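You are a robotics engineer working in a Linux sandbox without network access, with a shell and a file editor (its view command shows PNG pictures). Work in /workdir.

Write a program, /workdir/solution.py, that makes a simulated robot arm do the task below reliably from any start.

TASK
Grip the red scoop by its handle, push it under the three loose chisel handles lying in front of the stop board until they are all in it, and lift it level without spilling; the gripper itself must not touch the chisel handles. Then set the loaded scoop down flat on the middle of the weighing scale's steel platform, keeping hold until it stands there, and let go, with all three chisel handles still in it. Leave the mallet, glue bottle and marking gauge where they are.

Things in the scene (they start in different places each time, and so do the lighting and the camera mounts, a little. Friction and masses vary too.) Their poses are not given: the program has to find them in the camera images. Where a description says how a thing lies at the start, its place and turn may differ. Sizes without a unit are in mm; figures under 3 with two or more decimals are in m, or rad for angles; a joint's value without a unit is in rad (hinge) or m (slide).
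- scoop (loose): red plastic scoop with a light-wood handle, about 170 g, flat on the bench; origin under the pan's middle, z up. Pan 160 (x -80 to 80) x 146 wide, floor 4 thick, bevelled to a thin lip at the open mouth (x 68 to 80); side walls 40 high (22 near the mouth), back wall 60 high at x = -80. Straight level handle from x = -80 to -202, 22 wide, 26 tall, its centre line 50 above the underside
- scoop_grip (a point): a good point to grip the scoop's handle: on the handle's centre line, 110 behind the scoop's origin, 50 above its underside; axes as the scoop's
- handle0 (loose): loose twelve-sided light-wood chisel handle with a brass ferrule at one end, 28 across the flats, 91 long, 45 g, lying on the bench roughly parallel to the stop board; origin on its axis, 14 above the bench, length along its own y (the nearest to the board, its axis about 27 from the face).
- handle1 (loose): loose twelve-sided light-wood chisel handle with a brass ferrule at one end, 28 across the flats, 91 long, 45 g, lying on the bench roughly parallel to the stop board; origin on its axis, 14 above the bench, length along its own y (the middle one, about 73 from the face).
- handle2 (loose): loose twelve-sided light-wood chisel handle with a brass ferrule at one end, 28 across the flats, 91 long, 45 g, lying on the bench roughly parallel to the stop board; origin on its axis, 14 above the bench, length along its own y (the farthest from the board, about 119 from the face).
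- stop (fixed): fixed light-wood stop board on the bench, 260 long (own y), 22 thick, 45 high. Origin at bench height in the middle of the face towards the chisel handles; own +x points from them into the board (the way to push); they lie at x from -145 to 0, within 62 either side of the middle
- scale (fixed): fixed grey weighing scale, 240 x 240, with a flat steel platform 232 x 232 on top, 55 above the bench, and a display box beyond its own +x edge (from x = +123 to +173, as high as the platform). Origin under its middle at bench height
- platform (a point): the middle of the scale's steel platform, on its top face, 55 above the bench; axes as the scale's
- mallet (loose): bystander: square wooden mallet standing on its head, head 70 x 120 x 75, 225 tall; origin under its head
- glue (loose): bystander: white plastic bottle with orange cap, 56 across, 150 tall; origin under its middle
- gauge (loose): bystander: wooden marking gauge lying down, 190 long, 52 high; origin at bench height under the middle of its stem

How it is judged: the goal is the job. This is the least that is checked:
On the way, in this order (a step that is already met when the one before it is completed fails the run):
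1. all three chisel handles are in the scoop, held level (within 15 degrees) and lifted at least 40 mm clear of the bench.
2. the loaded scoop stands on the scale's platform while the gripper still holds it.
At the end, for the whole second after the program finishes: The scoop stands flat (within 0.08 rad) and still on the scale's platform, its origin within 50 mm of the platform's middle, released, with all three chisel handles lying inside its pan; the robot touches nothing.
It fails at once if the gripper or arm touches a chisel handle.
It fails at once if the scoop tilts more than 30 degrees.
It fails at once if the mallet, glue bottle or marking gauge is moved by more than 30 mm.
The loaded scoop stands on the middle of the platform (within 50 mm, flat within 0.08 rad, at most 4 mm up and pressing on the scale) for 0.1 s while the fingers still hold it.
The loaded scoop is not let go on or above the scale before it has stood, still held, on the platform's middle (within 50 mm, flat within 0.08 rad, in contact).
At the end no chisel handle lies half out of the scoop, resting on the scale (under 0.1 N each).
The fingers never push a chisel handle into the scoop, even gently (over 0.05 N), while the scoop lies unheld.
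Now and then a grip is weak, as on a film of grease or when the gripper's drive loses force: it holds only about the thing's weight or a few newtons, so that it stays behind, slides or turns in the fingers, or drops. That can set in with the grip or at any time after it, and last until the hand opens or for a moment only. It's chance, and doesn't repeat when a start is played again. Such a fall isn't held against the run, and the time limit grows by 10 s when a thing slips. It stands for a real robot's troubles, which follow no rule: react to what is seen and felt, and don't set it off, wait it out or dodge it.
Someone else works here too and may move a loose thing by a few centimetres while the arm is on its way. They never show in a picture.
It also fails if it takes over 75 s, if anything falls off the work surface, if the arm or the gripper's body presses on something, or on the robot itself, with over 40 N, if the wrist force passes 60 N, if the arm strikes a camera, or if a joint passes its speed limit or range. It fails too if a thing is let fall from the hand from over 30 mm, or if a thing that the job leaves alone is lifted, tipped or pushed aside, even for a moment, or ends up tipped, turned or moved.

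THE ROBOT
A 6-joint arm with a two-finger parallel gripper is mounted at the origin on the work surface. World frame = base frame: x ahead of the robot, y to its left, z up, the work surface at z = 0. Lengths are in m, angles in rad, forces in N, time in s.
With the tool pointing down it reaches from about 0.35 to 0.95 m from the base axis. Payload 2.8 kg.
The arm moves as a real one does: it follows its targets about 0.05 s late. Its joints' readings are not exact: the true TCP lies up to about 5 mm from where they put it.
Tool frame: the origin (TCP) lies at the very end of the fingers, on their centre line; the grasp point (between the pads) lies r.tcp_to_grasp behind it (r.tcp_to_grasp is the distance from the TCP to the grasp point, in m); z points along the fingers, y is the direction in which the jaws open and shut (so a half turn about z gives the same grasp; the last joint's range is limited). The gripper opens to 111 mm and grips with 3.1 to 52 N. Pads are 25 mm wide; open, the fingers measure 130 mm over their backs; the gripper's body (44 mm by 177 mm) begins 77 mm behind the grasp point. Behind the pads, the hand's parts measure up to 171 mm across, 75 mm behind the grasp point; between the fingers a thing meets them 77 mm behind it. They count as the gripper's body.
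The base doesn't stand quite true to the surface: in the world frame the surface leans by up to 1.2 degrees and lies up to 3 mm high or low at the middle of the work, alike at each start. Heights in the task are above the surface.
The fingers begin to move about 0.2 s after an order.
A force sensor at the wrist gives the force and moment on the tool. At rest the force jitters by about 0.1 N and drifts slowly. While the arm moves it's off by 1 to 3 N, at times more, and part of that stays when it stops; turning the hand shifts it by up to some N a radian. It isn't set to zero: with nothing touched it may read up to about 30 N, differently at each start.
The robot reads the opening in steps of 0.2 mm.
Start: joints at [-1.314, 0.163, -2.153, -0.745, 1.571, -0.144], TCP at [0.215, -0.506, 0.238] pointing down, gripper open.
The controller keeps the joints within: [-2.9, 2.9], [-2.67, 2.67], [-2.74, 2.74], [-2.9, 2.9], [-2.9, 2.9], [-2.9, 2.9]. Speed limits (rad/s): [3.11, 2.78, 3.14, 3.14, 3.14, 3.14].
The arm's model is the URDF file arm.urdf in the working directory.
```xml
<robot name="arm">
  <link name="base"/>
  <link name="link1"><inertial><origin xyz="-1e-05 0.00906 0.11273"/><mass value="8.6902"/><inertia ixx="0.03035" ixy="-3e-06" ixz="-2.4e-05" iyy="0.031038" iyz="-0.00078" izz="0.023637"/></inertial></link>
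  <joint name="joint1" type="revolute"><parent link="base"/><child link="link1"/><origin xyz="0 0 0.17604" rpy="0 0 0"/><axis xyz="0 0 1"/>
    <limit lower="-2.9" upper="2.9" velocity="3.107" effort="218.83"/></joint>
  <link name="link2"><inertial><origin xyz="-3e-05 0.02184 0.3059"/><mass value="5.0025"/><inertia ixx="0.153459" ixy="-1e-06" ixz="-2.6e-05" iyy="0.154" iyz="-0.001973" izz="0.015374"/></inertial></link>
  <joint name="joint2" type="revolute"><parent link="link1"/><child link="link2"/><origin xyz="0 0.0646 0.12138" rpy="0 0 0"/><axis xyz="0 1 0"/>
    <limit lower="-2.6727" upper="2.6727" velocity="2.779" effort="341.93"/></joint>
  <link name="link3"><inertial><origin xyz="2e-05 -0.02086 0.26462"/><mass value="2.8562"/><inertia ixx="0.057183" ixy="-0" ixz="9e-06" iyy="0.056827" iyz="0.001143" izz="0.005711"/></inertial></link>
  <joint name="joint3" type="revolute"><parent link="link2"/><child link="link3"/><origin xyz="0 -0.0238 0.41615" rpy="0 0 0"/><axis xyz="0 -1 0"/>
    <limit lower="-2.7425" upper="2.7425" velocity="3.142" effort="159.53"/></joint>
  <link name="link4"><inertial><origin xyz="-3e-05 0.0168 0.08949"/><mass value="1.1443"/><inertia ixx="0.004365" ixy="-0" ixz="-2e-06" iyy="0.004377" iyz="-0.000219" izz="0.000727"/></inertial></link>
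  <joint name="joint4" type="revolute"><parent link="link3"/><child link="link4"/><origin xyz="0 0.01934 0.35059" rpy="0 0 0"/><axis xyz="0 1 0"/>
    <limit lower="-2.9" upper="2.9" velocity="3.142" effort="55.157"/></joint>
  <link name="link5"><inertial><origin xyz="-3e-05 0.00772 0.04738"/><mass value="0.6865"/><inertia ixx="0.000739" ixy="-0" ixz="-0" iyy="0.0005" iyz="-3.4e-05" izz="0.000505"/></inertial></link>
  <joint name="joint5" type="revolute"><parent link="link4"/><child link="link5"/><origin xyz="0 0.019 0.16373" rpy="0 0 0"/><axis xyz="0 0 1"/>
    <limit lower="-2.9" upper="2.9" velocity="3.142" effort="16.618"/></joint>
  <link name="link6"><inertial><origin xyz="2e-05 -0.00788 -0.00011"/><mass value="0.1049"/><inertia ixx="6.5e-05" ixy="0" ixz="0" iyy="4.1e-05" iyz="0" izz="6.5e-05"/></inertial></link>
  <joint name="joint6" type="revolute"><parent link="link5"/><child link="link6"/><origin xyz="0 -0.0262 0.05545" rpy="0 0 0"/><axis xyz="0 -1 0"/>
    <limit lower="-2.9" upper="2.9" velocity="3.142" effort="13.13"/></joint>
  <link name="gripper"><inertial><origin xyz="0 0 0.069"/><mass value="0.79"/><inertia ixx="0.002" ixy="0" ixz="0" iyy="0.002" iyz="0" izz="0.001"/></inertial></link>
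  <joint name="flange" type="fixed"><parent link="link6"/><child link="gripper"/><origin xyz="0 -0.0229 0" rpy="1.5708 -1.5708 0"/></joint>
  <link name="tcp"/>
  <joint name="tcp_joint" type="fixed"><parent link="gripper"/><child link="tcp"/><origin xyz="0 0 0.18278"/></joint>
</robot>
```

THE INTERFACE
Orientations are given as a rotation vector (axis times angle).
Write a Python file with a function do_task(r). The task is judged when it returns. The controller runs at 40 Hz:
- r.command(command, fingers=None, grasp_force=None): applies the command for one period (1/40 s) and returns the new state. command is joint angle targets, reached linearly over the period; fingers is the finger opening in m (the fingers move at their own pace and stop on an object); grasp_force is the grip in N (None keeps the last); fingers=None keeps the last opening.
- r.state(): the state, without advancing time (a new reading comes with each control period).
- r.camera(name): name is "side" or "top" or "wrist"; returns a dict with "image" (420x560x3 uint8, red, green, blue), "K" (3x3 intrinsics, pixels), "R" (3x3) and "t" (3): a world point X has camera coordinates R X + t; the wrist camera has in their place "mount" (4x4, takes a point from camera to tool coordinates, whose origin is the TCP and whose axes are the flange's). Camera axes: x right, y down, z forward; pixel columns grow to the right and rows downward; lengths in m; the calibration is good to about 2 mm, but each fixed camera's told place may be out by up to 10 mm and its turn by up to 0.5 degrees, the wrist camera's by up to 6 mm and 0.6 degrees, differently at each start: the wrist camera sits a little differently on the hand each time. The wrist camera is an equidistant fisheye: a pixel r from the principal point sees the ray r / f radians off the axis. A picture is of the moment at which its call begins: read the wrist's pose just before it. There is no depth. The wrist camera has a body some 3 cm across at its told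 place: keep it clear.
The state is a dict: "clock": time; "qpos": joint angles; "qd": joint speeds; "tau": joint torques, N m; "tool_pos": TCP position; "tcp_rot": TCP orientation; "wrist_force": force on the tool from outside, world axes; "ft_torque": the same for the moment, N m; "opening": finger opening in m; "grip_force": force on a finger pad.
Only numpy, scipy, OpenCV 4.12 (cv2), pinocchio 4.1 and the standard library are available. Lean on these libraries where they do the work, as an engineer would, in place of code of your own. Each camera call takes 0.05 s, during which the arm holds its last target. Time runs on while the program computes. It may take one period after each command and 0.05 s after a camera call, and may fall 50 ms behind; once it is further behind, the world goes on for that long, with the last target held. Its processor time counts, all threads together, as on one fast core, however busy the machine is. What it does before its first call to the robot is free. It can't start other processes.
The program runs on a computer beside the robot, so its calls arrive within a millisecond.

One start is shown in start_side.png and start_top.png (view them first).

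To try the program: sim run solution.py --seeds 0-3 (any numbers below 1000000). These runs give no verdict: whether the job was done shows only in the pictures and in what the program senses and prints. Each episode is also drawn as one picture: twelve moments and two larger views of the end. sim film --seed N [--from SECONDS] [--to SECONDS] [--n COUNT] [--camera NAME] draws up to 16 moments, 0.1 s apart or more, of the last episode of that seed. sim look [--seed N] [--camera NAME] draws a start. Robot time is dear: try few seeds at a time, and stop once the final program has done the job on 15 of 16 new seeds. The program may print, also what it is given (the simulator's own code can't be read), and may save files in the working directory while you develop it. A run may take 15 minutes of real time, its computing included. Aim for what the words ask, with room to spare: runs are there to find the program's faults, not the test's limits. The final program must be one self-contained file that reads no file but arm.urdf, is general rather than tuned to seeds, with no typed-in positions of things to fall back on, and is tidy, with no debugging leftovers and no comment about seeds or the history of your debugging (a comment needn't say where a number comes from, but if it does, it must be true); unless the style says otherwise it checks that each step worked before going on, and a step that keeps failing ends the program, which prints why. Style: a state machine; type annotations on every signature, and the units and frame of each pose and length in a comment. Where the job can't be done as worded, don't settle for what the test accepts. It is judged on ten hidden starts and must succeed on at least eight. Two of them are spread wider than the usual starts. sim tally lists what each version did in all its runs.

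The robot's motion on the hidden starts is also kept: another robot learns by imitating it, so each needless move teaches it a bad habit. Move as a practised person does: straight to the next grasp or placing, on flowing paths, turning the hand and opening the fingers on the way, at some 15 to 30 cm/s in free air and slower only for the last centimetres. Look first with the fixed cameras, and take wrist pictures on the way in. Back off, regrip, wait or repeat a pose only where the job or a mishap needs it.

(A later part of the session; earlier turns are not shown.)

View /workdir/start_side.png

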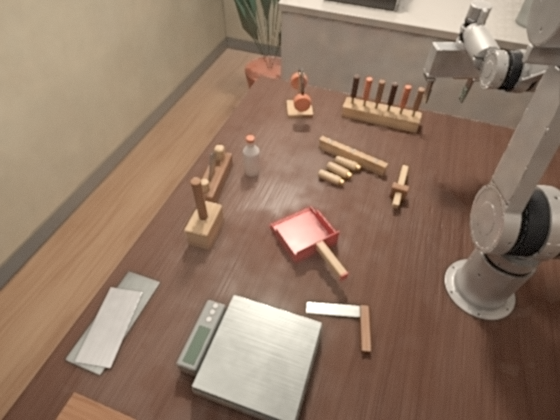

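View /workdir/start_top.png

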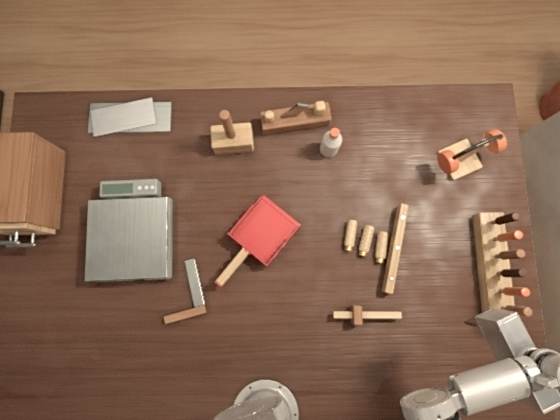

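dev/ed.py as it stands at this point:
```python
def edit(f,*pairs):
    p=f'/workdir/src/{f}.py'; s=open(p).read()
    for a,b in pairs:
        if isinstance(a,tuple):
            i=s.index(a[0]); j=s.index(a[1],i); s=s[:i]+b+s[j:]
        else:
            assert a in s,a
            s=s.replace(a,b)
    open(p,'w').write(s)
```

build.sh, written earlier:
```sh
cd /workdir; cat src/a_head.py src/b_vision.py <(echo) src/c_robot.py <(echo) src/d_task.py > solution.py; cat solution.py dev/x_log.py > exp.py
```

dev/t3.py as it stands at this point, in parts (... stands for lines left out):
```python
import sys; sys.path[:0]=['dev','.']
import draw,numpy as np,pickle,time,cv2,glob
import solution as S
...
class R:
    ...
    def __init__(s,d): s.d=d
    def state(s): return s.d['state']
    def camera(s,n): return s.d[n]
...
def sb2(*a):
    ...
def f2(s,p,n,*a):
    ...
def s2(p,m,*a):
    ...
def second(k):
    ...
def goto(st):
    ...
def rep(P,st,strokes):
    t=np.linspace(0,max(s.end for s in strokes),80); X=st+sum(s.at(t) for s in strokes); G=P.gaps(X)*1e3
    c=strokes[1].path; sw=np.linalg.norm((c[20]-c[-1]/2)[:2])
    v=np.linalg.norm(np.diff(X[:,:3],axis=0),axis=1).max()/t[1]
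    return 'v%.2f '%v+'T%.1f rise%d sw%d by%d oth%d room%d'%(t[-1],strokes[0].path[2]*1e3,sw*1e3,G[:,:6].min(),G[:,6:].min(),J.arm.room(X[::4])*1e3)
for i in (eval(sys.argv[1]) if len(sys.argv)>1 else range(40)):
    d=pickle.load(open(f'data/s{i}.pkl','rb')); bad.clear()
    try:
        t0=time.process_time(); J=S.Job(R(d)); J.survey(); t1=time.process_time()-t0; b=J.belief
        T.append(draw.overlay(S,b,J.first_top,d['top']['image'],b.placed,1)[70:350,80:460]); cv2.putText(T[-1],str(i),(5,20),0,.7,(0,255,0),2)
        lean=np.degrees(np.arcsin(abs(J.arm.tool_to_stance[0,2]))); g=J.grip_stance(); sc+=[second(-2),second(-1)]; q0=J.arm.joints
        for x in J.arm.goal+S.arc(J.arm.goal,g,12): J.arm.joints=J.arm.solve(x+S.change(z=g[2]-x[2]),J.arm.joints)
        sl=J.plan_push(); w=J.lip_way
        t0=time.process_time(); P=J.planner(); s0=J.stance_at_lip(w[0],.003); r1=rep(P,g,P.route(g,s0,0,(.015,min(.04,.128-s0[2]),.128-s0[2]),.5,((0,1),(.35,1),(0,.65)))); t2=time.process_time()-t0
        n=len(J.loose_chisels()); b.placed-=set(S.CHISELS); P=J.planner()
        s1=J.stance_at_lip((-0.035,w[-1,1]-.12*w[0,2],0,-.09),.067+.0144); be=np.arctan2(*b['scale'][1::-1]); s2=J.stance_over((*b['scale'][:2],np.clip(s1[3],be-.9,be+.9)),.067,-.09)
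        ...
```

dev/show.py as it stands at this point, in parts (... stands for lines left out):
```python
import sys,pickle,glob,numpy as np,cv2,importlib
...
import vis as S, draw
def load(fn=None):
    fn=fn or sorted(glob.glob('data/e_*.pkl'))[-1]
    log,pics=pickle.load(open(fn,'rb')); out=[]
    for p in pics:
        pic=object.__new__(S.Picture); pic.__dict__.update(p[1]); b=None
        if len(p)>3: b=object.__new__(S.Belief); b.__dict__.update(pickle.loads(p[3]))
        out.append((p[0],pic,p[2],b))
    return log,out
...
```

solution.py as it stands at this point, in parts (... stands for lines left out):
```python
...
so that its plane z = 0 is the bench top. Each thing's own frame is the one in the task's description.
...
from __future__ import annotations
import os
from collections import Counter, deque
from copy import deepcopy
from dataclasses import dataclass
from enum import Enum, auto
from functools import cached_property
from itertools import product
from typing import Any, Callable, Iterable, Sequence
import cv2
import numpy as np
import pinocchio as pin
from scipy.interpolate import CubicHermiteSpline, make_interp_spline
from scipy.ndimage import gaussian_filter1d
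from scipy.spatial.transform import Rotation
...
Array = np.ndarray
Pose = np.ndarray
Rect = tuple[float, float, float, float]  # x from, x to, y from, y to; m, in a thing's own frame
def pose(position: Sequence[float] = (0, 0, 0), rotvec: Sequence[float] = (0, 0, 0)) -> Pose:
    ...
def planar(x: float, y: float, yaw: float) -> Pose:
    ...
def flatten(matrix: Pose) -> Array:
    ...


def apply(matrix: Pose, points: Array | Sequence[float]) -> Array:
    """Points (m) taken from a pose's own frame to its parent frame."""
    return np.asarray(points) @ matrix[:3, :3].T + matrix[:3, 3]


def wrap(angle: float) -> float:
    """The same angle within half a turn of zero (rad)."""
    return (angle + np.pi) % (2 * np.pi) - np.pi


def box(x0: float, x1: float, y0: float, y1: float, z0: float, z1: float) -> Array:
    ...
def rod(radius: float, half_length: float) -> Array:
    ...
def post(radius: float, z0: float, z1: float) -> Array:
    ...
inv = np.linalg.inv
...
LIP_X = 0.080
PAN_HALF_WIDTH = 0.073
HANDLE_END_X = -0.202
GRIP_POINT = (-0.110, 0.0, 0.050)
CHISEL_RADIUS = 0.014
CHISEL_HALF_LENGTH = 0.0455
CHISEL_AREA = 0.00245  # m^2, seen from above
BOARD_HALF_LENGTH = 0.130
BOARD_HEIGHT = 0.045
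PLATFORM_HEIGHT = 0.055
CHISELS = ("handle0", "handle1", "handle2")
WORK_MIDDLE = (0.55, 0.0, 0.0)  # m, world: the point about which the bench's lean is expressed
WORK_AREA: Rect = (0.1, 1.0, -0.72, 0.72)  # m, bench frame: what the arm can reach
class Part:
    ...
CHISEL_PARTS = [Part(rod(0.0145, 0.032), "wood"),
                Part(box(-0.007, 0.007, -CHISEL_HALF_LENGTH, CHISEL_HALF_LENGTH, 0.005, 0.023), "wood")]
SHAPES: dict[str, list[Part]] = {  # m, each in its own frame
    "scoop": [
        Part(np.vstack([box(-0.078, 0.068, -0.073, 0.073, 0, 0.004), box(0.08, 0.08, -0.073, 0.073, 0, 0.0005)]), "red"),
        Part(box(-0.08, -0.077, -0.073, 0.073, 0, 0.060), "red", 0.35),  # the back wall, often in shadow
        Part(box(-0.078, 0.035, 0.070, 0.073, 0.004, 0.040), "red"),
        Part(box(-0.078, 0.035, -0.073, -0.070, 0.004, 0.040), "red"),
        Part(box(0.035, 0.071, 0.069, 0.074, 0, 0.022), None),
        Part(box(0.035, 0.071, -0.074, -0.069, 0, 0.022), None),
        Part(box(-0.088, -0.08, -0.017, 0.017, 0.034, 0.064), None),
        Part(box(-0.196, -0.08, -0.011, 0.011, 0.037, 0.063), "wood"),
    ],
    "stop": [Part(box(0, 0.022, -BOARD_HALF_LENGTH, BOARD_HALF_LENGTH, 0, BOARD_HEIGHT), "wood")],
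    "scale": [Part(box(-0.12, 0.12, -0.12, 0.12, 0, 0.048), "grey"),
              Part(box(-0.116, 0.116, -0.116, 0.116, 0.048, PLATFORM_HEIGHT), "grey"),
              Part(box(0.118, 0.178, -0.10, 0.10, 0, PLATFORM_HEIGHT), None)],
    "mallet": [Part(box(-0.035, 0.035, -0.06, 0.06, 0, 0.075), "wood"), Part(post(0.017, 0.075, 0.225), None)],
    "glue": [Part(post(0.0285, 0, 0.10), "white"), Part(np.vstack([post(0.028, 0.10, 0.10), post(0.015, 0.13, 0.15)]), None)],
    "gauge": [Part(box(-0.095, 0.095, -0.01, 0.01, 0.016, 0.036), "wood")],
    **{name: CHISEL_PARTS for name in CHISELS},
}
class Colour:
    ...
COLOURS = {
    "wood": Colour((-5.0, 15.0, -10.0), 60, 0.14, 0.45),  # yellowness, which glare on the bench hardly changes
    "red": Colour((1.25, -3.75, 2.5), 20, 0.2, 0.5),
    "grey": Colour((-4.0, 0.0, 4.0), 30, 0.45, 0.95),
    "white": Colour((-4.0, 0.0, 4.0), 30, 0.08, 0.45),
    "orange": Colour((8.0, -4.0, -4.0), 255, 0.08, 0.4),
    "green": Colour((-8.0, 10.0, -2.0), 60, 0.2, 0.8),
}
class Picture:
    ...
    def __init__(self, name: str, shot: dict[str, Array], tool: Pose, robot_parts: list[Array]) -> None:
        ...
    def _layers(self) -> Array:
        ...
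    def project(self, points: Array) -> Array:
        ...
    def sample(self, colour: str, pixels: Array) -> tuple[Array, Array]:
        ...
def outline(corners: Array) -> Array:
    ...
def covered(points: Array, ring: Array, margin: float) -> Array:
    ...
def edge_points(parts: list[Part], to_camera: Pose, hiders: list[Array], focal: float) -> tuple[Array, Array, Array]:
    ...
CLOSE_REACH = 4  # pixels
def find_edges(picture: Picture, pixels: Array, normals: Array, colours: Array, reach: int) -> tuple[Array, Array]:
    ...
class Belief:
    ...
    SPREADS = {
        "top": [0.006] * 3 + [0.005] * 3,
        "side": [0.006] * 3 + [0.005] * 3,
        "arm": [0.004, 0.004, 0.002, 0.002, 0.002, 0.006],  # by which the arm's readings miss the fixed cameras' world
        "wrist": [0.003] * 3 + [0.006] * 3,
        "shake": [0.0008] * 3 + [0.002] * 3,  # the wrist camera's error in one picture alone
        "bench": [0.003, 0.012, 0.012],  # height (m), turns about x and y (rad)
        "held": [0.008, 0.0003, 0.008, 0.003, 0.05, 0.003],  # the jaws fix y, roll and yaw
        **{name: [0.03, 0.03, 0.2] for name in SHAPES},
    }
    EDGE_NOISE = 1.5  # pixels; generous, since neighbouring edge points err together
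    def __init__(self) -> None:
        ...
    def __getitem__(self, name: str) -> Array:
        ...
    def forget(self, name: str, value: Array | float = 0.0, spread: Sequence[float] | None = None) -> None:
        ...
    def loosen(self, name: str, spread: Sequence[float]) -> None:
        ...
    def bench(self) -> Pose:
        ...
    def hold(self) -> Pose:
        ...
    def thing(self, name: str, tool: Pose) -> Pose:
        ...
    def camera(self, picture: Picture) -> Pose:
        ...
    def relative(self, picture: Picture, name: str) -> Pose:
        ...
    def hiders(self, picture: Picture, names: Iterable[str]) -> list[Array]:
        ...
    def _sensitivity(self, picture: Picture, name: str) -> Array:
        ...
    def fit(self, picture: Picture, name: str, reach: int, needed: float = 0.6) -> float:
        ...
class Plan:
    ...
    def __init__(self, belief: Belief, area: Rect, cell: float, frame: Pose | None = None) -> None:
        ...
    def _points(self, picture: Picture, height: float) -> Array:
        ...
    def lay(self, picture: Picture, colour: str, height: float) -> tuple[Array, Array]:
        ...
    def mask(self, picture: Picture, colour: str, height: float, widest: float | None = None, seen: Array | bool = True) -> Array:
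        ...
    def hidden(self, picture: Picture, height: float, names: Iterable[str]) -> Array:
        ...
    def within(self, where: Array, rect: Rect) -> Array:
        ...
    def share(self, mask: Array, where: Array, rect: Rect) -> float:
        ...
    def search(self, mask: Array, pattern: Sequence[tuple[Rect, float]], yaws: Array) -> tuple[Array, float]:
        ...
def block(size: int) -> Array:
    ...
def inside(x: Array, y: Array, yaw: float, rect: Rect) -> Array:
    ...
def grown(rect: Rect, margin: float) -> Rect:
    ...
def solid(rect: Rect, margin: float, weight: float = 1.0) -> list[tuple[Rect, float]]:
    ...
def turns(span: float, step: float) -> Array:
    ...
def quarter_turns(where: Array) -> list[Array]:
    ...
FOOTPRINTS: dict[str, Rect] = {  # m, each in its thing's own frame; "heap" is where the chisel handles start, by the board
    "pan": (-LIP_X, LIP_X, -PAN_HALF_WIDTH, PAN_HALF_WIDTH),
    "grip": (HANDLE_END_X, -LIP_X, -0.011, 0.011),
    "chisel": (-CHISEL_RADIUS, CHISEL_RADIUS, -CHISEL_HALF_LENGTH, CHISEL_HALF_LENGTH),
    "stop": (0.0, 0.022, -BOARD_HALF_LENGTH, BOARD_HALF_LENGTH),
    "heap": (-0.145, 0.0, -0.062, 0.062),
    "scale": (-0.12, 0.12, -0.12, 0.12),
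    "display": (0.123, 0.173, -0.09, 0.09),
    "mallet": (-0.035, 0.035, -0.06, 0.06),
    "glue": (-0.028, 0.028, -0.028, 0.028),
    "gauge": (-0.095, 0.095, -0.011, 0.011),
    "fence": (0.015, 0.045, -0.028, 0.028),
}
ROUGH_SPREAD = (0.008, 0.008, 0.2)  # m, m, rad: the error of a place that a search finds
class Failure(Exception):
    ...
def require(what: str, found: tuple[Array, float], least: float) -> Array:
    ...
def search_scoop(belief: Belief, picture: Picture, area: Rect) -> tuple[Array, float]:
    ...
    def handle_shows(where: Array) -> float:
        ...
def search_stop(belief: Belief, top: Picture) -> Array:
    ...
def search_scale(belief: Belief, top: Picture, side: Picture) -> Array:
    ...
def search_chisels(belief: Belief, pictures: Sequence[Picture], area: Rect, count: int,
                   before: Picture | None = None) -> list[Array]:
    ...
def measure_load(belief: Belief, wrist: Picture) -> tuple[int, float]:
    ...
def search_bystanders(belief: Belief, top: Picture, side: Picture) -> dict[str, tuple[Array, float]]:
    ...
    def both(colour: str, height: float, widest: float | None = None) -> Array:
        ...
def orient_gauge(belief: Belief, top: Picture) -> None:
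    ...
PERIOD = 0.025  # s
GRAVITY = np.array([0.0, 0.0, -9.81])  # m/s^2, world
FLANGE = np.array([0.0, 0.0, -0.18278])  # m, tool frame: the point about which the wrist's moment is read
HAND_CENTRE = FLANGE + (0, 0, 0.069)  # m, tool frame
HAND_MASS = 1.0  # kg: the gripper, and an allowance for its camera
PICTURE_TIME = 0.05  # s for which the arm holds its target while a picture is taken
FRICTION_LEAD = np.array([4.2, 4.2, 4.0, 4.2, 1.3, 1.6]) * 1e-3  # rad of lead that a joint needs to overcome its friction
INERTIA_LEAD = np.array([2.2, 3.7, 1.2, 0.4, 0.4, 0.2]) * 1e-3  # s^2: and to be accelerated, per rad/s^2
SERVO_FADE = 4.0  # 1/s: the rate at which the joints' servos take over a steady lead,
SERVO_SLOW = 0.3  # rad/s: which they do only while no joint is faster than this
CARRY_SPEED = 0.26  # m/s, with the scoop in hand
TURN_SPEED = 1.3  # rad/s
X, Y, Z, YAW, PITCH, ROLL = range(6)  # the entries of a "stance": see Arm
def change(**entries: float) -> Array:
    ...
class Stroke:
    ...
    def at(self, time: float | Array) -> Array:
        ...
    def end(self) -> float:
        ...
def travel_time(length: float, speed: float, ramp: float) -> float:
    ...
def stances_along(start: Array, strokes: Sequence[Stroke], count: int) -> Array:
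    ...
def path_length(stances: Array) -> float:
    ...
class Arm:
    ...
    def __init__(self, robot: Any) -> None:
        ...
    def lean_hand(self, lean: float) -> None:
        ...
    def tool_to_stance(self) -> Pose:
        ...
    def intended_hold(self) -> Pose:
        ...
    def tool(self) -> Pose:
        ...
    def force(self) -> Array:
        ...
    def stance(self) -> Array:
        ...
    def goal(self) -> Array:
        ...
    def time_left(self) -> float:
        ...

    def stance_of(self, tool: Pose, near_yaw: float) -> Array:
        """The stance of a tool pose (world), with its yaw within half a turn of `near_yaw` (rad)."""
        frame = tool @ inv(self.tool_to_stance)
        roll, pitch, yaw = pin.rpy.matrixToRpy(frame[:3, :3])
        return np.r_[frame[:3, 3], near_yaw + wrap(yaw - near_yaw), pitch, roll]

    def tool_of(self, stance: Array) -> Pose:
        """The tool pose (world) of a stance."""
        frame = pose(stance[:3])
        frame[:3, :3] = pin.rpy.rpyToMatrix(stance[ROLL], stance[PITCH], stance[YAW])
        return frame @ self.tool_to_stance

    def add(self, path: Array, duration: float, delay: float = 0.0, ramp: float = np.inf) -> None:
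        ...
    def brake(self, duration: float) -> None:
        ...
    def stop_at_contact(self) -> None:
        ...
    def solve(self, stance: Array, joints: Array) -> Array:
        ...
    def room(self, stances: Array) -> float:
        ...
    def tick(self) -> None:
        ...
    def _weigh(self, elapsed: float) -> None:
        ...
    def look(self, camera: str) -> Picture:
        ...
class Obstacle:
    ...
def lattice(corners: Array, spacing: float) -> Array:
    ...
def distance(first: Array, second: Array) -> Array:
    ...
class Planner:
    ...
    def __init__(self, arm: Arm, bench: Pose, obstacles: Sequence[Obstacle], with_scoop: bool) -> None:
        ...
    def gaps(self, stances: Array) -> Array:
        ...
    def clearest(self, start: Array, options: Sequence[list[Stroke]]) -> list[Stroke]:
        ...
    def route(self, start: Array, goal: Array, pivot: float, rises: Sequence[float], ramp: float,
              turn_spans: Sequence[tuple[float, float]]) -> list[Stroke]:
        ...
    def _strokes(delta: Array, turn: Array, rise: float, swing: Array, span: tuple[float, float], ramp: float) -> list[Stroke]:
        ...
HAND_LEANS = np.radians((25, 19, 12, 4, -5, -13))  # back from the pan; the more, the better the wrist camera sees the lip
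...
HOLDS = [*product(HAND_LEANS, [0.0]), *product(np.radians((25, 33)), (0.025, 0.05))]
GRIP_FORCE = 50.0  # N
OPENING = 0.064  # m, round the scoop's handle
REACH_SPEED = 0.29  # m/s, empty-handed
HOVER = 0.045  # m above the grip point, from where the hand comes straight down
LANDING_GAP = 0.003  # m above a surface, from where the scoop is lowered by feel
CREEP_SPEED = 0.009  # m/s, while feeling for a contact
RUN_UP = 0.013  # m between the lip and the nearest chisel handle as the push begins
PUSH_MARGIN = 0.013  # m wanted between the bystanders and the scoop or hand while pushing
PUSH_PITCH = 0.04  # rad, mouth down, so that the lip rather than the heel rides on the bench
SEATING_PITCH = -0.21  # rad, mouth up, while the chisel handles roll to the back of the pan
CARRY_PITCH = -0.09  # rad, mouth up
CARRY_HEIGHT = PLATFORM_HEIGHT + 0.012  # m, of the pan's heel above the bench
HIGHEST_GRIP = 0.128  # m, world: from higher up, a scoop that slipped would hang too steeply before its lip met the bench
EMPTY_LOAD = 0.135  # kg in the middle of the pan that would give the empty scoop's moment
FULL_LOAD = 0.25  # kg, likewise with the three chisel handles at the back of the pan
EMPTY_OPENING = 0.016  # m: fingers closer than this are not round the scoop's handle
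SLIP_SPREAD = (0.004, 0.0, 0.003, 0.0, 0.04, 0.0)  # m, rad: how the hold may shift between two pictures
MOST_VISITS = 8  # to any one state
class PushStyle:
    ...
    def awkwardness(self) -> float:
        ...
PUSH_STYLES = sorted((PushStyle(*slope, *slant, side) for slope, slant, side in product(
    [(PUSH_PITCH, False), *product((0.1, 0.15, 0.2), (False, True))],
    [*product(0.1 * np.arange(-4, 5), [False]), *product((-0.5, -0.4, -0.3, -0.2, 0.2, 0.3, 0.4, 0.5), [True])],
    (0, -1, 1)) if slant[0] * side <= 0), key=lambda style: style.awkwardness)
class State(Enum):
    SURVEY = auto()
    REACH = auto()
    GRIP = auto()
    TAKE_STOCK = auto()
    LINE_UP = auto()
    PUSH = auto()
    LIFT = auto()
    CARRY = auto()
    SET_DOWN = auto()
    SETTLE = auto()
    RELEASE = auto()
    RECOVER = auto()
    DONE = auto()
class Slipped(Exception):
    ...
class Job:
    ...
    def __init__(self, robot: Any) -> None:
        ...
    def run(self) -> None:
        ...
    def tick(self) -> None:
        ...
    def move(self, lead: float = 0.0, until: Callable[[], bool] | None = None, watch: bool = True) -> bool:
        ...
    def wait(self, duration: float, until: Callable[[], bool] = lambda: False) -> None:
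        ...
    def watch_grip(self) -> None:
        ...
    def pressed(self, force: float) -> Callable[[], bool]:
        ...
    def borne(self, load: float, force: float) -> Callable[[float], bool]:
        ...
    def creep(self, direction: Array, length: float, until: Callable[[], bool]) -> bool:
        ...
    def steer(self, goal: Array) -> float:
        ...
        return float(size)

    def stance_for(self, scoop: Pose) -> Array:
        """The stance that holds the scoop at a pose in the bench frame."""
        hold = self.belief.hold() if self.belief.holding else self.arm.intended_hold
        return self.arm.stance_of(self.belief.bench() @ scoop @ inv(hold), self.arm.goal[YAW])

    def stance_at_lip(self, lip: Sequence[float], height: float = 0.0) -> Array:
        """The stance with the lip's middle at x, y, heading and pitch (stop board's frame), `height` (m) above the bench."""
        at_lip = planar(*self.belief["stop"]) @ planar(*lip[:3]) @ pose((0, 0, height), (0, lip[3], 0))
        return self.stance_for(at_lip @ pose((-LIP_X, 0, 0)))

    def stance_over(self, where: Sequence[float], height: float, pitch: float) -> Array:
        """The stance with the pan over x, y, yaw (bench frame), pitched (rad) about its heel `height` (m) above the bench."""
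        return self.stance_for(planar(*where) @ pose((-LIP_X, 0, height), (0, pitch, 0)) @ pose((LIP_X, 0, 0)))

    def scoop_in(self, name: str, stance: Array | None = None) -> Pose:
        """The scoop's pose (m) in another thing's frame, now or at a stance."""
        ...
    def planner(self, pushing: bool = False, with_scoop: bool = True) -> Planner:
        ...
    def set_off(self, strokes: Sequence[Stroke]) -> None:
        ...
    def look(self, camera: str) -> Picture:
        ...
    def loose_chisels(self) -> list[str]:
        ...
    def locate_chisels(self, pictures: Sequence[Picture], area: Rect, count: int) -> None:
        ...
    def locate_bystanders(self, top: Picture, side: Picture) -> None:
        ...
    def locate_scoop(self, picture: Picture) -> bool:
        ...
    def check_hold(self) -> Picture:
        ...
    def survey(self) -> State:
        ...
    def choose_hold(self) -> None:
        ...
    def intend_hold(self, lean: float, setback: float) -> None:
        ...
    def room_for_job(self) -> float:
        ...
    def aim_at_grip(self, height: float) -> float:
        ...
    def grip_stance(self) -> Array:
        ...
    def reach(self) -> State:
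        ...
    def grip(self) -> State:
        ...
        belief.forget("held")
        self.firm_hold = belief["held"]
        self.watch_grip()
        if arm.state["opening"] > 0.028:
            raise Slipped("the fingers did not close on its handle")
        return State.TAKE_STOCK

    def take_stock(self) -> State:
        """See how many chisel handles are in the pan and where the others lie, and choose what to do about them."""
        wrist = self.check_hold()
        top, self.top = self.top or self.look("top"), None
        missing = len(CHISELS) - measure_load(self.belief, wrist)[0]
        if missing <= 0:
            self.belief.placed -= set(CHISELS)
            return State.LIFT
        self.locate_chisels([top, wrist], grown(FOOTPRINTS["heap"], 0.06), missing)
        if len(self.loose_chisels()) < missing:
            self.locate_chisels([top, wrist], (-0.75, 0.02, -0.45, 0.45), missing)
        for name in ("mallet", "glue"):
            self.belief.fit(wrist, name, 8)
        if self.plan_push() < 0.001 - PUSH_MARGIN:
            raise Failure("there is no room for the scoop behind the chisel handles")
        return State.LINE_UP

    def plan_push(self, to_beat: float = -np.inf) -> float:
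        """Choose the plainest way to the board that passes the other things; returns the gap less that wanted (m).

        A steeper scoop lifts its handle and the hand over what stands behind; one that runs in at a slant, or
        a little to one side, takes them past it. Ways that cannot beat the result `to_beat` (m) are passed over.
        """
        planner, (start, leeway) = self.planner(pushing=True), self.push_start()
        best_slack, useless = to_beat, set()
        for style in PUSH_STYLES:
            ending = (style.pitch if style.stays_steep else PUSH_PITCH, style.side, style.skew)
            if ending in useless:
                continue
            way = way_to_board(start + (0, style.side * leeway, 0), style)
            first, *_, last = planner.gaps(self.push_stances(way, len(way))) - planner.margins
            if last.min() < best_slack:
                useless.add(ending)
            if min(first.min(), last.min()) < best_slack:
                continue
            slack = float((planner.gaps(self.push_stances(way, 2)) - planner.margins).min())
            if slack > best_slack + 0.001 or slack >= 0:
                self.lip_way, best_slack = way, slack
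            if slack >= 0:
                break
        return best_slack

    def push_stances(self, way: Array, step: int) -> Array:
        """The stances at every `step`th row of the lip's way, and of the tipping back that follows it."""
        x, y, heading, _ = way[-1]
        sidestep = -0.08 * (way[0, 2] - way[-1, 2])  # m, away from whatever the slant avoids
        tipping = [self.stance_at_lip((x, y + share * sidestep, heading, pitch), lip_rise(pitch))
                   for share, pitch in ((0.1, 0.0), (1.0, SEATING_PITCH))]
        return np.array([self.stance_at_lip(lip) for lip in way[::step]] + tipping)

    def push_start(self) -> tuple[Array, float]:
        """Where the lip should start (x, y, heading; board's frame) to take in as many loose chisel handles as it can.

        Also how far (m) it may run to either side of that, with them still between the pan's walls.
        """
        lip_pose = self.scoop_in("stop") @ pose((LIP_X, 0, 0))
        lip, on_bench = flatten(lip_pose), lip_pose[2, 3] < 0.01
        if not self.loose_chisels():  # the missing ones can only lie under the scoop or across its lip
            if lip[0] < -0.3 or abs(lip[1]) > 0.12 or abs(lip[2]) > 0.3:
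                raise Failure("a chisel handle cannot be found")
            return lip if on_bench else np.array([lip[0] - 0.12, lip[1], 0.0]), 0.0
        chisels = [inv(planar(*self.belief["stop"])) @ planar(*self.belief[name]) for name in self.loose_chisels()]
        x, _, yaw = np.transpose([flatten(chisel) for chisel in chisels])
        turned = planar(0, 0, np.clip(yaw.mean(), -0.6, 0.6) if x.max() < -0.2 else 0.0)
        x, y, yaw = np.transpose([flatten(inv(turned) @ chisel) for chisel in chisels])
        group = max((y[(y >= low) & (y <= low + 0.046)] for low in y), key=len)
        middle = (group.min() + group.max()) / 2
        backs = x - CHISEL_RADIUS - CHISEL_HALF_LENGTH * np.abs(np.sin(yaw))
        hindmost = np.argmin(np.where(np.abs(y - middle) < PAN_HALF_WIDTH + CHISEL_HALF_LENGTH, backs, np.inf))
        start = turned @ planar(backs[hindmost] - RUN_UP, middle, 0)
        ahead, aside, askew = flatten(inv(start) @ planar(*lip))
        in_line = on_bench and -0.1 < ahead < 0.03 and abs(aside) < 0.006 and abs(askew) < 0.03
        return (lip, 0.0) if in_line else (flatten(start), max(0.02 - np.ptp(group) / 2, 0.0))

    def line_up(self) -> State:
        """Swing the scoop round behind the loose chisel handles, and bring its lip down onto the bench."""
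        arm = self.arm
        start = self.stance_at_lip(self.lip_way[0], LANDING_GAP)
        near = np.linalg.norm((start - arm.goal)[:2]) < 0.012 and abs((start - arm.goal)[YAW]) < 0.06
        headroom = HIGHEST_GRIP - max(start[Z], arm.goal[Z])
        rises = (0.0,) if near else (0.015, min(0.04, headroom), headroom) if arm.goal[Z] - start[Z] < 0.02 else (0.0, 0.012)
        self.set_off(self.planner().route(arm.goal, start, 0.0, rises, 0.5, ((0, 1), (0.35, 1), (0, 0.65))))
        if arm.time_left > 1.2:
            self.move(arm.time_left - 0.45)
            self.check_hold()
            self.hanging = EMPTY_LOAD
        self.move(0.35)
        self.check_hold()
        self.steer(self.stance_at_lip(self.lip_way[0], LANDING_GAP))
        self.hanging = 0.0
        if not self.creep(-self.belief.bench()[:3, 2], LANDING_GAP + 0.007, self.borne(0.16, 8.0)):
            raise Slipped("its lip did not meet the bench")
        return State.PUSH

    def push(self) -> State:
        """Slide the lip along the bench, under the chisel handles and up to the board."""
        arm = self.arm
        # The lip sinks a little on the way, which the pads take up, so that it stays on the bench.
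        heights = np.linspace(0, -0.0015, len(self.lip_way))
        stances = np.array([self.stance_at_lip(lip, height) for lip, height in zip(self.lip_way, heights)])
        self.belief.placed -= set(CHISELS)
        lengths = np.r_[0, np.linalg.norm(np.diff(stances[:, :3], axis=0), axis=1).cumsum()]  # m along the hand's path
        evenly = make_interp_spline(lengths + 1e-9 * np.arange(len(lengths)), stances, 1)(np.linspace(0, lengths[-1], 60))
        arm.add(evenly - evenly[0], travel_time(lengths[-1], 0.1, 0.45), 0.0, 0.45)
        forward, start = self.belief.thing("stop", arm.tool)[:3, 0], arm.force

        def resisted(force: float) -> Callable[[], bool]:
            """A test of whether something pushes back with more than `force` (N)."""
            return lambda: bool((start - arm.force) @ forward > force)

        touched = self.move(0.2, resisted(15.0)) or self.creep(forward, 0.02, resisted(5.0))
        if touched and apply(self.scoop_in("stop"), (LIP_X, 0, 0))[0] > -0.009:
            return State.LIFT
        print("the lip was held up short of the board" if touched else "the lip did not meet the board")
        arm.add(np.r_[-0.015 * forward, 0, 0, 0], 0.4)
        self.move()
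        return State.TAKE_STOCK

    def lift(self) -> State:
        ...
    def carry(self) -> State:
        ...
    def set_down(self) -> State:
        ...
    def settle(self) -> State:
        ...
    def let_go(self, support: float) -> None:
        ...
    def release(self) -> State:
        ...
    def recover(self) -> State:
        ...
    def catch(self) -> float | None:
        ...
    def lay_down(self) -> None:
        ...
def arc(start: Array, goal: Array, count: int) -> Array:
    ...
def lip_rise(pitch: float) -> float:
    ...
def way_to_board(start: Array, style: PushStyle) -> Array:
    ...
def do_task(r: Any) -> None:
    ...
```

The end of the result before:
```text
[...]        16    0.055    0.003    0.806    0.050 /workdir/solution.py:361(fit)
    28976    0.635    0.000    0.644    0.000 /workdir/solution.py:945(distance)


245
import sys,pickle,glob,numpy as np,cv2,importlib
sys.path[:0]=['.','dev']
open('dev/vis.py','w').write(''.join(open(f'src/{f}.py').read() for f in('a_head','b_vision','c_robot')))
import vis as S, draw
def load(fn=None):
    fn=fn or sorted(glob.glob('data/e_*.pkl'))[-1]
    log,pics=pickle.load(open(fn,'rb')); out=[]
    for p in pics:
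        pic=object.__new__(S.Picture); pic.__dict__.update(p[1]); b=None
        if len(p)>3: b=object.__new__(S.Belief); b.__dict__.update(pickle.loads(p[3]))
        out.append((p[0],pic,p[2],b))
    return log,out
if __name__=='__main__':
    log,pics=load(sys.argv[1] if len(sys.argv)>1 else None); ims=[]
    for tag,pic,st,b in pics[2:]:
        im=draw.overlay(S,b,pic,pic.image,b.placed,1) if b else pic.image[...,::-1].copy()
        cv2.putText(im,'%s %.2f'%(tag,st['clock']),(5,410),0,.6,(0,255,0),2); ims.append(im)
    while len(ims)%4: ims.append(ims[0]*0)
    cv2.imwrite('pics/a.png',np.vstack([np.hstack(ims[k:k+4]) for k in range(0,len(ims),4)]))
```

```bash
cd /workdir && python - <<'E'
import sys
sys.path.insert(0,'dev')
from ed import edit
edit('c_robot',
(('        """The stance of a tool pose (world)','    def tool_of'),'''        """The stance of a tool pose (world), or of each of several, with its yaw within half a turn of `near_yaw` (rad)."""
        frame = tool @ inv(self.tool_to_stance)
        yaw = near_yaw + wrap(np.arctan2(frame[..., 1, 0], frame[..., 0, 0]) - near_yaw)
        pitch, roll = -np.arcsin(frame[..., 2, 0]), np.arctan2(frame[..., 2, 1], frame[..., 2, 2])
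        return np.concatenate([frame[..., :3, 3], np.stack([yaw, pitch, roll], axis=-1)], axis=-1)

'''))
edit('b_vision',('def wrap(angle: float) -> float:','def wrap(angle: float | Array) -> float | Array:'))
edit('d_task',
(('    def stance_at_lip','    def stance_over'),'''    def stances_at_lip(self, lips: Array, heights: Array | float) -> Array:
        """Stances with the lip's middle at rows of x, y, heading and pitch (stop board's frame), `heights` (m) up."""
        at_lip = np.tile(np.eye(4), (len(lips), 1, 1))
        at_lip[:, :3, :3] = Rotation.from_euler("ZY", lips[:, 2:]).as_matrix()
        at_lip[:, :2, 3], at_lip[:, 2, 3] = lips[:, :2], heights
        return self.stance_for(planar(*self.belief["stop"]) @ at_lip @ pose((-LIP_X, 0, 0)))

    def landing_stance(self) -> Array:
        """The stance with the lip just above the start of the planned push."""
        return self.stances_at_lip(self.lip_way[:1], LANDING_GAP)[0]

'''),
('self.stance_at_lip(self.lip_way[0], LANDING_GAP)','self.landing_stance()'),
('''        heights = np.linspace(0, -0.0015, len(self.lip_way))
        stances = np.array([self.stance_at_lip(lip, height) for lip, height in zip(self.lip_way, heights)])
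''','''        stances = self.stances_at_lip(self.lip_way, np.linspace(0, -0.0015, len(self.lip_way)))
'''),
('"""The stance that holds the scoop at a pose in the bench frame."""','"""The stance that holds the scoop at a pose in the bench frame, or at each of several."""'),
(('''        best_slack, useless''','''            if slack > best_slack + 0.001 or'''),'''        plain = self.push_stances(way_to_board(start, PUSH_STYLES[0]), 2)
        nearest = planner.obstacles[(planner.gaps(plain) - planner.margins).min(0).argmin()]
        crowded_side = (inv(planar(*self.belief["stop"])) @ planar(*nearest.where))[1, 3] - start[1]
        best_slack = to_beat
        for style in (style for style in PUSH_STYLES if style.skew * crowded_side >= 0):
            way = way_to_board(start + (0, style.side * leeway, 0), style)
            stances = self.push_stances(way, 2)
            if (planner.gaps(stances[[0, -3, -1]]) - planner.margins).min() < best_slack:
                continue
            slack = float((planner.gaps(stances) - planner.margins).min())
'''),
(('''        """The stances at every `step`th''','    def push_start'),'''        """The stances at every `step`th row of the lip's way and at its end, and in the tipping back that follows it."""
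        x, y, heading, _ = way[-1]
        sidestep = -0.08 * (way[0, 2] - heading)  # m, away from whatever a slant avoids
        tipping = np.array([(x, y + 0.1 * sidestep, heading, 0.0), (x, y + sidestep, heading, SEATING_PITCH)])
        lips = np.vstack([way[:-1:step], way[-1], tipping])
        return self.stances_at_lip(lips, np.r_[np.zeros(len(lips) - 2), lip_rise(0.0), lip_rise(SEATING_PITCH)])

'''))
s=open('dev/t3.py').read()
s=s.replace("J.stance_at_lip(w[0],.003)","J.landing_stance()").replace("J.stance_at_lip((-0.035,w[-1,1]-.12*w[0,2],0,-.09),.067+.0144)","J.stances_at_lip(np.array([(-0.035,w[-1,1]-.12*w[0,2],0,-.09)]),.067+.0144)[0]")
open('dev/t3.py','w').write(s)
s=open('dev/show.py').read()
s=s.replace("b.__dict__.update(pickle.loads(p[3]))","b.grip_point=np.array(S.GRIP_POINT); b.__dict__.update(pickle.loads(p[3]))")
open('dev/show.py','w').write(s)
E
bash dev/build.sh; grep -n "stance_at_lip" solution.py;  OMP_NUM_THREADS=1 python dev/t3.py "[0,4,7,16,24,28,33,41,55,100,114]"
cat > dev/cnt2.py <<'E'
import sys,glob; sys.path.insert(0,'dev')
import show,numpy as np
S=show.S
def ml(belief,wrist):
    scoop = belief.thing("scoop", wrist.tool)
    plan = S.Plan(belief, (-0.076, 0.067, -0.068, 0.069), 0.002, scoop)
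    height = 0.018
    wood = np.nan_to_num(np.divide(*plan.lay(wrist, "wood", height)), nan=-1.0) > 0.1
    eye = (S.inv(scoop) @ belief.camera(wrist))[:3, 3]
    f = np.cos(np.arctan2(plan.x - eye[0], eye[2] - height))
    a=(wood * f).sum() * plan.cell ** 2 / S.CHISEL_AREA
    sh=-.077+(-.077-eye[0])*(.06-height)/(eye[2]-.06)
    k=np.searchsorted(plan.x[0],sh+.004); wood[:,:k]=wood[:,[k]]
    return a,(wood * f).sum() * plan.cell ** 2 / S.CHISEL_AREA,(sh+.077)*1e3
for f in sorted(glob.glob('data/e_*'))[-int(sys.argv[1]):]:
    log,p=show.load(f); print(f[-8:],*['%s %.2f>%.2f(%d)'%(a[0][:3],*ml(a[3],a[1])) for a in p if a[1].name=='wrist' and a[0] in('take_stock','lift','settle','release')])
E
python dev/cnt2.py 40
```

```text
1217:    def stance_at_lip(self, lip: Sequence[float], height: float = 0.0) -> Array:
1475:        tipping = [self.stance_at_lip((x, y + share * sidestep, heading, pitch), lip_rise(pitch))
1477:        return np.array([self.stance_at_lip(lip) for lip in way[::step]] + tipping)
1506:        start = self.stance_at_lip(self.lip_way[0], LANDING_GAP)
1517:        self.steer(self.stance_at_lip(self.lip_way[0], LANDING_GAP))
1528:        stances = np.array([self.stance_at_lip(lip, height) for lip, height in zip(self.lip_way, heights)])
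0 3 [0.78 0.92 0.64 0.16 0.17] r 0.55 yaw -0.7 0.2  grip -110 lr 0   lean 25 push p0.04-0.04 skew0.20 y-7 sl4 | v0.31 T1.6 rise25 sw50 by25 oth15 room51 | v0.32 T3.3 rise0 sw0 by28 oth12 room82 | t 1.7 0.1 0.0
4 3 [0.85 0.93 0.69 0.09 0.21] r 0.51 yaw -0.5 0.1  grip -110 lr 0   lean 25 push p0.20-0.04 skew0.10 y4 sl4 | v0.20 T2.0 rise81 sw0 by18 oth13 room40 | v0.30 T3.0 rise0 sw50 by40 oth12 room93 | t 1.0 0.1 0.1
7 3 [0.82 0.87 0.66 0.18 0.34] r 0.60 yaw -0.2 0.0  grip -110 lr 0   lean 25 push p0.04-0.04 skew0.10 y-10 sl0 | v0.22 T2.4 rise25 sw0 by27 oth14 room36 | v0.31 T3.5 rise0 sw50 by26 oth11 room107 | t 0.8 0.0 0.1
16 3 [0.68 0.92 0.63 0.16 0.39] r 0.45 yaw -0.8 0.2  grip -110 lr -3   lean 25 push p0.10-0.04 skew0.00 y-10 sl1 | v0.30 T1.8 rise36 sw24 by14 oth8 room1 | v0.28 T3.3 rise0 sw25 by26 oth12 room98 | t 0.7 0.0 0.1
24 3 [0.64 0.89 0.61 0.08 0.34] r 0.42 yaw -0.9 0.2  grip -135 lr -15  late lean 25 push p0.20-0.20 skew0.40 y-9 sl-5 | v0.29 T1.5 rise59 sw25 by20 oth13 room-18 | v0.28 T2.8 rise0 sw0 by40 oth12 room127 | t 7.4 2.0 0.0
28 3 [0.69 0.48 0.68 0.06 0.26] r 0.54 yaw -1.0 0.3  grip -110 lr 0  late lean 25 push p0.04-0.04 skew0.50 y-12 sl0 | v0.26 T1.8 rise26 sw0 by41 oth14 room99 | v0.29 T3.5 rise0 sw0 by37 oth12 room90 | t 2.3 0.0 0.0
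33 3 [0.68 0.9  0.64 0.09 0.24] r 0.61 yaw -0.6 0.1  grip -110 lr 0  late lean 25 push p0.04-0.04 skew0.20 y-17 sl1 | v0.26 T1.9 rise25 sw0 by29 oth19 room57 | v0.31 T3.7 rise1 sw0 by32 oth12 room111 | t 1.5 0.0 0.0
41 3 [0.73 0.56 0.55 0.05 0.27] r 0.53 yaw -0.9 0.1  grip -110 lr 0  late lean 25 push p0.04-0.04 skew-0.20 y15 sl15 | v0.26 T1.5 rise27 sw0 by28 oth19 room37 | v0.26 T3.7 rise0 sw0 by40 oth12 room22 | t 1.4 0.0 0.0
55 3 [0.68 0.89 0.65 0.05 0.23] r 0.51 yaw -0.7 0.0  grip -135 lr 0  late lean 33 push p0.04-0.04 skew0.40 y-11 sl0 | v0.26 T1.8 rise25 sw0 by18 oth22 room32 | v0.29 T2.7 rise1 sw0 by26 oth12 room102 | t 8.0 0.0 0.0
100 3 [0.66 0.87 0.65 0.1  0.29] r 0.43 yaw -0.6 0.1  grip -135 lr -11  late lean 33 push p0.04-0.04 skew0.40 y-16 sl-4 | v0.26 T1.8 rise27 sw0 by10 oth21 room3 | v0.29 T3.0 rise0 sw0 by25 oth12 room98 | t 4.8 0.0 0.0
114 3 [0.67 0.92 0.64 0.05 0.33] r 0.61 yaw -0.7 0.1  grip -110 lr 0  late lean 25 push p0.04-0.04 skew-0.30 y9 sl1 | v0.27 T1.5 rise26 sw25 by14 oth9 room44 | v0.24 T3.1 rise0 sw0 by27 oth11 room19 | t 1.4 0.1 0.0
0354.pkl
1216.pkl
8674.pkl
Traceback (most recent call last):
  File "<stdin>", line 12, in <module>
  File "/workdir/dev/ed.py", line 7, in edit
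    assert a in s,a
           ^^^^^^
AssertionError: def wrap(angle: float) -> float:
Traceback (most recent call last):
  File "/workdir/dev/cnt2.py", line 16, in <module>
    log,p=show.load(f); print(f[-8:],*['%s %.2f>%.2f(%d)'%(a[0][:3],*ml(a[3],a[1])) for a in p if a[1].name=='wrist' and a[0] in('take_stock','lift','settle','release')])
                                                                     ~~^^^^^^^^^^^
  File "/workdir/dev/cnt2.py", line 5, in ml
    scoop = belief.thing("scoop", wrist.tool)
  File "/workdir/dev/vis.py", line 326, in thing
    return tool @ self.hold()
                  ~~~~~~~~~^^
  File "/workdir/dev/vis.py", line 321, in hold
    return self.intended_hold @ pose(self.grip_point + shift, turn) @ pose(-self.grip_point)
                                     ^^^^^^^^^^^^^^^
AttributeError: 'Belief' object has no attribute 'grip_point'
```

```bash
cd /workdir && python - <<'E'
import sys
sys.path.insert(0,'dev')
from ed import edit
edit('a_head',('def wrap(angle: float) -> float:','def wrap(angle: float | Array) -> float | Array:'))
edit('d_task',
(('    def stance_at_lip','    def stance_over'),'''    def stances_at_lip(self, lips: Array, heights: Array | float) -> Array:
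        """Stances with the lip's middle at rows of x, y, heading and pitch (stop board's frame), `heights` (m) up."""
        at_lip = np.tile(np.eye(4), (len(lips), 1, 1))
        at_lip[:, :3, :3] = Rotation.from_euler("ZY", lips[:, 2:]).as_matrix()
        at_lip[:, :2, 3], at_lip[:, 2, 3] = lips[:, :2], heights
        return self.stance_for(planar(*self.belief["stop"]) @ at_lip @ pose((-LIP_X, 0, 0)))

    def landing_stance(self) -> Array:
        """The stance with the lip just above the start of the planned push."""
        return self.stances_at_lip(self.lip_way[:1], LANDING_GAP)[0]

'''),
('self.stance_at_lip(self.lip_way[0], LANDING_GAP)','self.landing_stance()'),
('''        heights = np.linspace(0, -0.0015, len(self.lip_way))
        stances = np.array([self.stance_at_lip(lip, height) for lip, height in zip(self.lip_way, heights)])
''','''        stances = self.stances_at_lip(self.lip_way, np.linspace(0, -0.0015, len(self.lip_way)))
'''),
('"""The stance that holds the scoop at a pose in the bench frame."""','"""The stance that holds the scoop at a pose in the bench frame, or at each of several."""'),
(('''        best_slack, useless''','''            if slack > best_slack + 0.001 or'''),'''        plain = self.push_stances(way_to_board(start, PUSH_STYLES[0]), 2)
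        nearest = planner.obstacles[(planner.gaps(plain) - planner.margins).min(0).argmin()]
        crowded_side = (inv(planar(*self.belief["stop"])) @ planar(*nearest.where))[1, 3] - start[1]
        best_slack = to_beat
        for style in (style for style in PUSH_STYLES if style.skew * crowded_side >= 0):
            way = way_to_board(start + (0, style.side * leeway, 0), style)
            stances = self.push_stances(way, 2)
            if (planner.gaps(stances[[0, -3, -1]]) - planner.margins).min() < best_slack:
                continue
            slack = float((planner.gaps(stances) - planner.margins).min())
'''),
(('''        """The stances at every `step`th''','    def push_start'),'''        """The stances at every `step`th row of the lip's way and at its end, and in the tipping back that follows it."""
        x, y, heading, _ = way[-1]
        sidestep = -0.08 * (way[0, 2] - heading)  # m, away from whatever a slant avoids
        tipping = np.array([(x, y + 0.1 * sidestep, heading, 0.0), (x, y + sidestep, heading, SEATING_PITCH)])
        lips = np.vstack([way[:-1:step], way[-1], tipping])
        return self.stances_at_lip(lips, np.r_[np.zeros(len(lips) - 2), lip_rise(0.0), lip_rise(SEATING_PITCH)])

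'''))
s=open('dev/t3.py').read()
s=s.replace("J.stance_at_lip(w[0],.003)","J.landing_stance()").replace("J.stance_at_lip((-0.035,w[-1,1]-.12*w[0,2],0,-.09),.067+.0144)","J.stances_at_lip(np.array([(-0.035,w[-1,1]-.12*w[0,2],0,-.09)]),.067+.0144)[0]")
open('dev/t3.py','w').write(s)
s=open('dev/show.py').read()
s=s.replace("b.__dict__.update(pickle.loads(p[3]))","b.grip_point=np.array(S.GRIP_POINT); b.__dict__.update(pickle.loads(p[3]))")
open('dev/show.py','w').write(s)
E
bash dev/build.sh; grep -n "stance_at_lip" solution.py;  OMP_NUM_THREADS=1 python dev/t3.py "[0,4,7,16,24,28,33,41,55,100,114]"; python dev/cnt2.py 37
```

```text
0 3 [0.78 0.92 0.64 0.16 0.17] r 0.55 yaw -0.7 0.2  grip -110 lr 0   lean 25 push p0.04-0.04 skew0.20 y-7 sl4 | v0.31 T1.6 rise25 sw50 by25 oth15 room51 | v0.32 T3.3 rise0 sw0 by28 oth12 room82 | t 1.2 0.2 0.0
4 3 [0.85 0.93 0.69 0.09 0.21] r 0.51 yaw -0.5 0.1  grip -110 lr 0   lean 25 push p0.20-0.04 skew0.10 y4 sl4 | v0.20 T2.0 rise81 sw0 by18 oth13 room40 | v0.30 T3.0 rise0 sw50 by40 oth12 room93 | t 1.0 0.1 0.1
7 3 [0.82 0.87 0.66 0.18 0.34] r 0.60 yaw -0.2 0.0  grip -110 lr 0   lean 25 push p0.04-0.04 skew0.10 y-10 sl0 | v0.22 T2.4 rise25 sw0 by27 oth14 room36 | v0.31 T3.5 rise0 sw50 by26 oth11 room107 | t 1.0 0.0 0.1
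16 3 [0.68 0.92 0.63 0.16 0.39] r 0.45 yaw -0.8 0.2  grip -110 lr -3   lean 25 push p0.10-0.04 skew0.00 y-10 sl1 | v0.30 T1.8 rise36 sw24 by14 oth8 room1 | v0.28 T3.3 rise0 sw25 by26 oth12 room98 | t 0.9 0.0 0.1
24 3 [0.64 0.89 0.61 0.08 0.34] r 0.42 yaw -0.9 0.2  grip -135 lr -15  late lean 25 push p0.15-0.15 skew0.30 y-9 sl-6 | v0.32 T2.1 rise49 sw120 by12 oth15 room-18 | v0.28 T2.8 rise0 sw0 by28 oth12 room127 | t 3.3 1.3 0.0
28 3 [0.69 0.48 0.68 0.06 0.26] r 0.54 yaw -1.0 0.3  grip -110 lr 0  late lean 25 push p0.04-0.04 skew0.50 y-12 sl0 | v0.26 T1.8 rise26 sw0 by41 oth14 room99 | v0.29 T3.5 rise0 sw0 by37 oth12 room90 | t 1.1 0.0 0.0
33 3 [0.68 0.9  0.64 0.09 0.24] r 0.61 yaw -0.6 0.1  grip -110 lr 0  late lean 25 push p0.04-0.04 skew0.20 y-17 sl1 | v0.26 T1.9 rise25 sw0 by29 oth19 room57 | v0.31 T3.7 rise1 sw0 by32 oth12 room111 | t 0.9 0.0 0.0
41 3 [0.73 0.56 0.55 0.05 0.27] r 0.53 yaw -0.9 0.1  grip -110 lr 0  late lean 25 push p0.04-0.04 skew-0.20 y15 sl15 | v0.26 T1.5 rise27 sw0 by28 oth19 room37 | v0.26 T3.7 rise0 sw0 by40 oth12 room22 | t 1.3 0.0 0.0
55 3 [0.68 0.89 0.65 0.05 0.23] r 0.51 yaw -0.7 0.0  grip -135 lr 0   lean 25 push p0.15-0.04 skew0.00 y-12 sl-22 | v0.26 T2.4 rise73 sw0 by-9 oth12 room47 | v0.31 T2.8 rise1 sw24 by-7 oth12 room105 | t 2.9 0.2 0.1
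100 3 [0.66 0.87 0.65 0.1  0.29] r 0.43 yaw -0.6 0.1  grip -135 lr -11  late lean 33 push p0.20-0.20 skew0.40 y-16 sl-4 | v0.26 T1.9 rise60 sw0 by10 oth21 room-7 | v0.29 T3.0 rise0 sw0 by25 oth12 room98 | t 3.1 0.0 0.0
114 3 [0.67 0.92 0.64 0.05 0.33] r 0.61 yaw -0.7 0.1  grip -110 lr 0  late lean 25 push p0.04-0.04 skew-0.30 y9 sl1 | v0.27 T1.5 rise26 sw25 by14 oth9 room44 | v0.24 T3.1 rise0 sw0 by27 oth11 room19 | t 1.1 0.1 0.0
0509.pkl lif 0.01>0.00(9)
5957.pkl tak 0.00>0.00(7) lif 2.63>3.06(10) tak 2.64>2.95(7) lif 2.65>2.97(7)
1953.pkl
4447.pkl tak 0.00>0.00(7) lif 2.65>3.09(9) rel 2.49>2.82(6)
2880.pkl tak 0.00>0.00(7) lif 2.58>2.96(8)
9967.pkl tak 0.00>0.00(7) tak 0.00>0.00(6) lif 2.66>3.04(9)
6203.pkl tak 0.00>0.00(6) lif 2.64>2.97(6) rel 2.61>2.78(4)
8562.pkl tak 0.00>0.00(6) lif 2.66>3.03(7) rel 2.74>2.98(5)
5624.pkl tak 0.01>0.00(9) tak 1.89>1.86(13) tak 1.92>1.92(9) lif 2.51>2.94(10) rel 2.55>2.93(7)
0666.pkl tak 0.00>0.00(6) lif 2.67>2.98(6) tak 1.39>1.69(6) lif 2.66>2.97(6) rel 2.82>3.04(4)
3353.pkl
6775.pkl tak 0.01>0.00(9) lif 2.56>2.98(9) rel 2.61>2.99(6)
7832.pkl tak 0.00>0.00(7) tak 0.00>0.00(8) tak 0.00>0.00(8) tak 0.00>0.00(8) tak 0.00>0.00(8) lif 2.67>3.05(9) rel 2.66>2.96(6)
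3290.pkl tak 0.00>0.00(-17) tak 0.00>0.00(-17) tak 0.00>0.00(-17) tak 0.00>0.00(-17) lif 2.98>2.98(-16) rel 2.91>2.91(-11)
5543.pkl tak 0.00>0.00(-9) lif 2.90>2.90(-9) rel 2.80>2.80(-5)
3779.pkl tak 0.00>0.00(7) lif 2.67>2.75(7) rel 2.70>2.75(5)
9015.pkl tak 0.00>0.00(-24) tak 0.26>0.26(-24) tak 0.46>0.46(-24) lif 1.21>1.21(-22) tak 1.21>1.21(-22) tak 0.92>0.92(-22) tak 0.91>0.91(-23) lif 1.28>1.28(-23)
0385.pkl tak 0.00>0.00(6) lif 1.70>2.01(6) tak 1.70>2.01(6) lif 1.69>2.00(6) tak 1.70>2.02(7) tak 1.72>2.01(6) lif 1.70>2.02(6) tak 1.71>2.02(6) lif 1.70>2.02(6) tak 1.70>2.02(6) lif 1.74>2.07(6)
2252.pkl tak 0.00>0.00(3) lif 2.85>3.03(4) rel 2.69>2.77(2)
8158.pkl tak 0.00>0.00(6) lif 2.67>3.06(7) rel 2.72>3.02(5)
2686.pkl tak 0.00>0.00(1) tak 0.00>0.00(0) lif 2.88>2.94(1) rel 2.88>2.95(0)
6744.pkl tak 0.00>0.00(-2) tak 0.00>0.00(-2) lif 2.93>2.93(-2) rel 2.88>2.88(-1)
9374.pkl tak 0.00>0.00(8) lif 2.64>3.02(9) tak 0.12>0.12(8) lif 2.60>2.98(8) rel 2.69>2.99(6)
4235.pkl tak 0.00>0.00(7) lif 2.57>2.96(8) tak 0.00>0.00(7) tak 0.00>0.00(7) lif 2.69>3.01(7) rel 2.76>3.05(5)
5119.pkl tak 0.00>0.00(-1) tak 0.00>0.00(-2) lif 2.73>2.73(-2) tak 1.09>1.09(-3) tak 2.11>2.11(-2) lif 2.93>2.93(-2) rel 2.96>3.01(-1)
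4997.pkl tak 0.00>0.00(6) tak 0.00>0.00(7) lif 2.64>3.01(8) tak 0.00>0.00(7) lif 2.68>3.05(8) rel 2.62>2.93(5)
0769.pkl tak 0.00>0.00(8) lif 2.46>2.90(8) rel 2.69>3.00(5)
0381.pkl tak 0.00>0.00(6) lif 2.71>3.03(6) tak 2.72>3.03(6) lif 2.44>2.96(14) rel 2.61>2.98(10)
3600.pkl tak 0.00>0.00(7) lif 2.62>2.99(7) tak 0.00>0.00(7) lif 0.58>0.97(9) tak 0.59>0.98(8) lif 0.60>0.97(8) tak 0.60>0.97(8)
8821.pkl tak 0.00>0.00(7) lif 2.67>3.01(7) tak 0.00>0.00(7) lif 2.57>2.95(8) rel 2.61>2.92(6)
5901.pkl tak 0.01>0.00(9) lif 2.51>2.93(9)
9868.pkl tak 0.00>0.00(6) lif 2.76>2.76(7) tak 1.01>1.01(7) lif 2.69>3.06(7) rel 2.72>2.97(5)
3553.pkl tak 0.00>0.00(6) tak 0.00>0.00(6) tak 0.00>0.00(6) tak 0.00>0.00(5) tak 0.00>0.00(5) tak 1.85>1.85(6) tak 1.83>1.83(5) tak 1.82>1.82(5)
5192.pkl tak 0.00>0.00(7) lif 2.60>2.93(7) tak 0.00>0.00(7) tak 0.83>0.83(7) tak 0.79>0.79(7) lif 0.69>0.69(8) tak 0.70>0.69(8) lif 0.68>0.67(9) tak 0.68>0.67(9) lif 0.69>0.68(9) tak 0.68>0.67(9) lif 0.69>0.68(10) tak 0.68>0.67(9) lif 0.71>0.71(10)
4635.pkl tak 0.00>0.00(6) lif 2.65>2.97(6) set 2.68>2.99(6) rel 2.77>3.01(4)
1534.pkl tak 0.00>0.00(5) lif 2.66>2.97(6) set 2.76>3.01(6) rel 2.82>2.99(4)
1695.pkl tak 0.01>0.00(9) lif 2.48>2.91(9) tak 0.01>0.00(10) lif 1.54>1.98(9) tak 1.55>1.98(10) lif 2.48>2.92(10) set 2.45>2.90(10) rel 2.54>2.91(7)
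```

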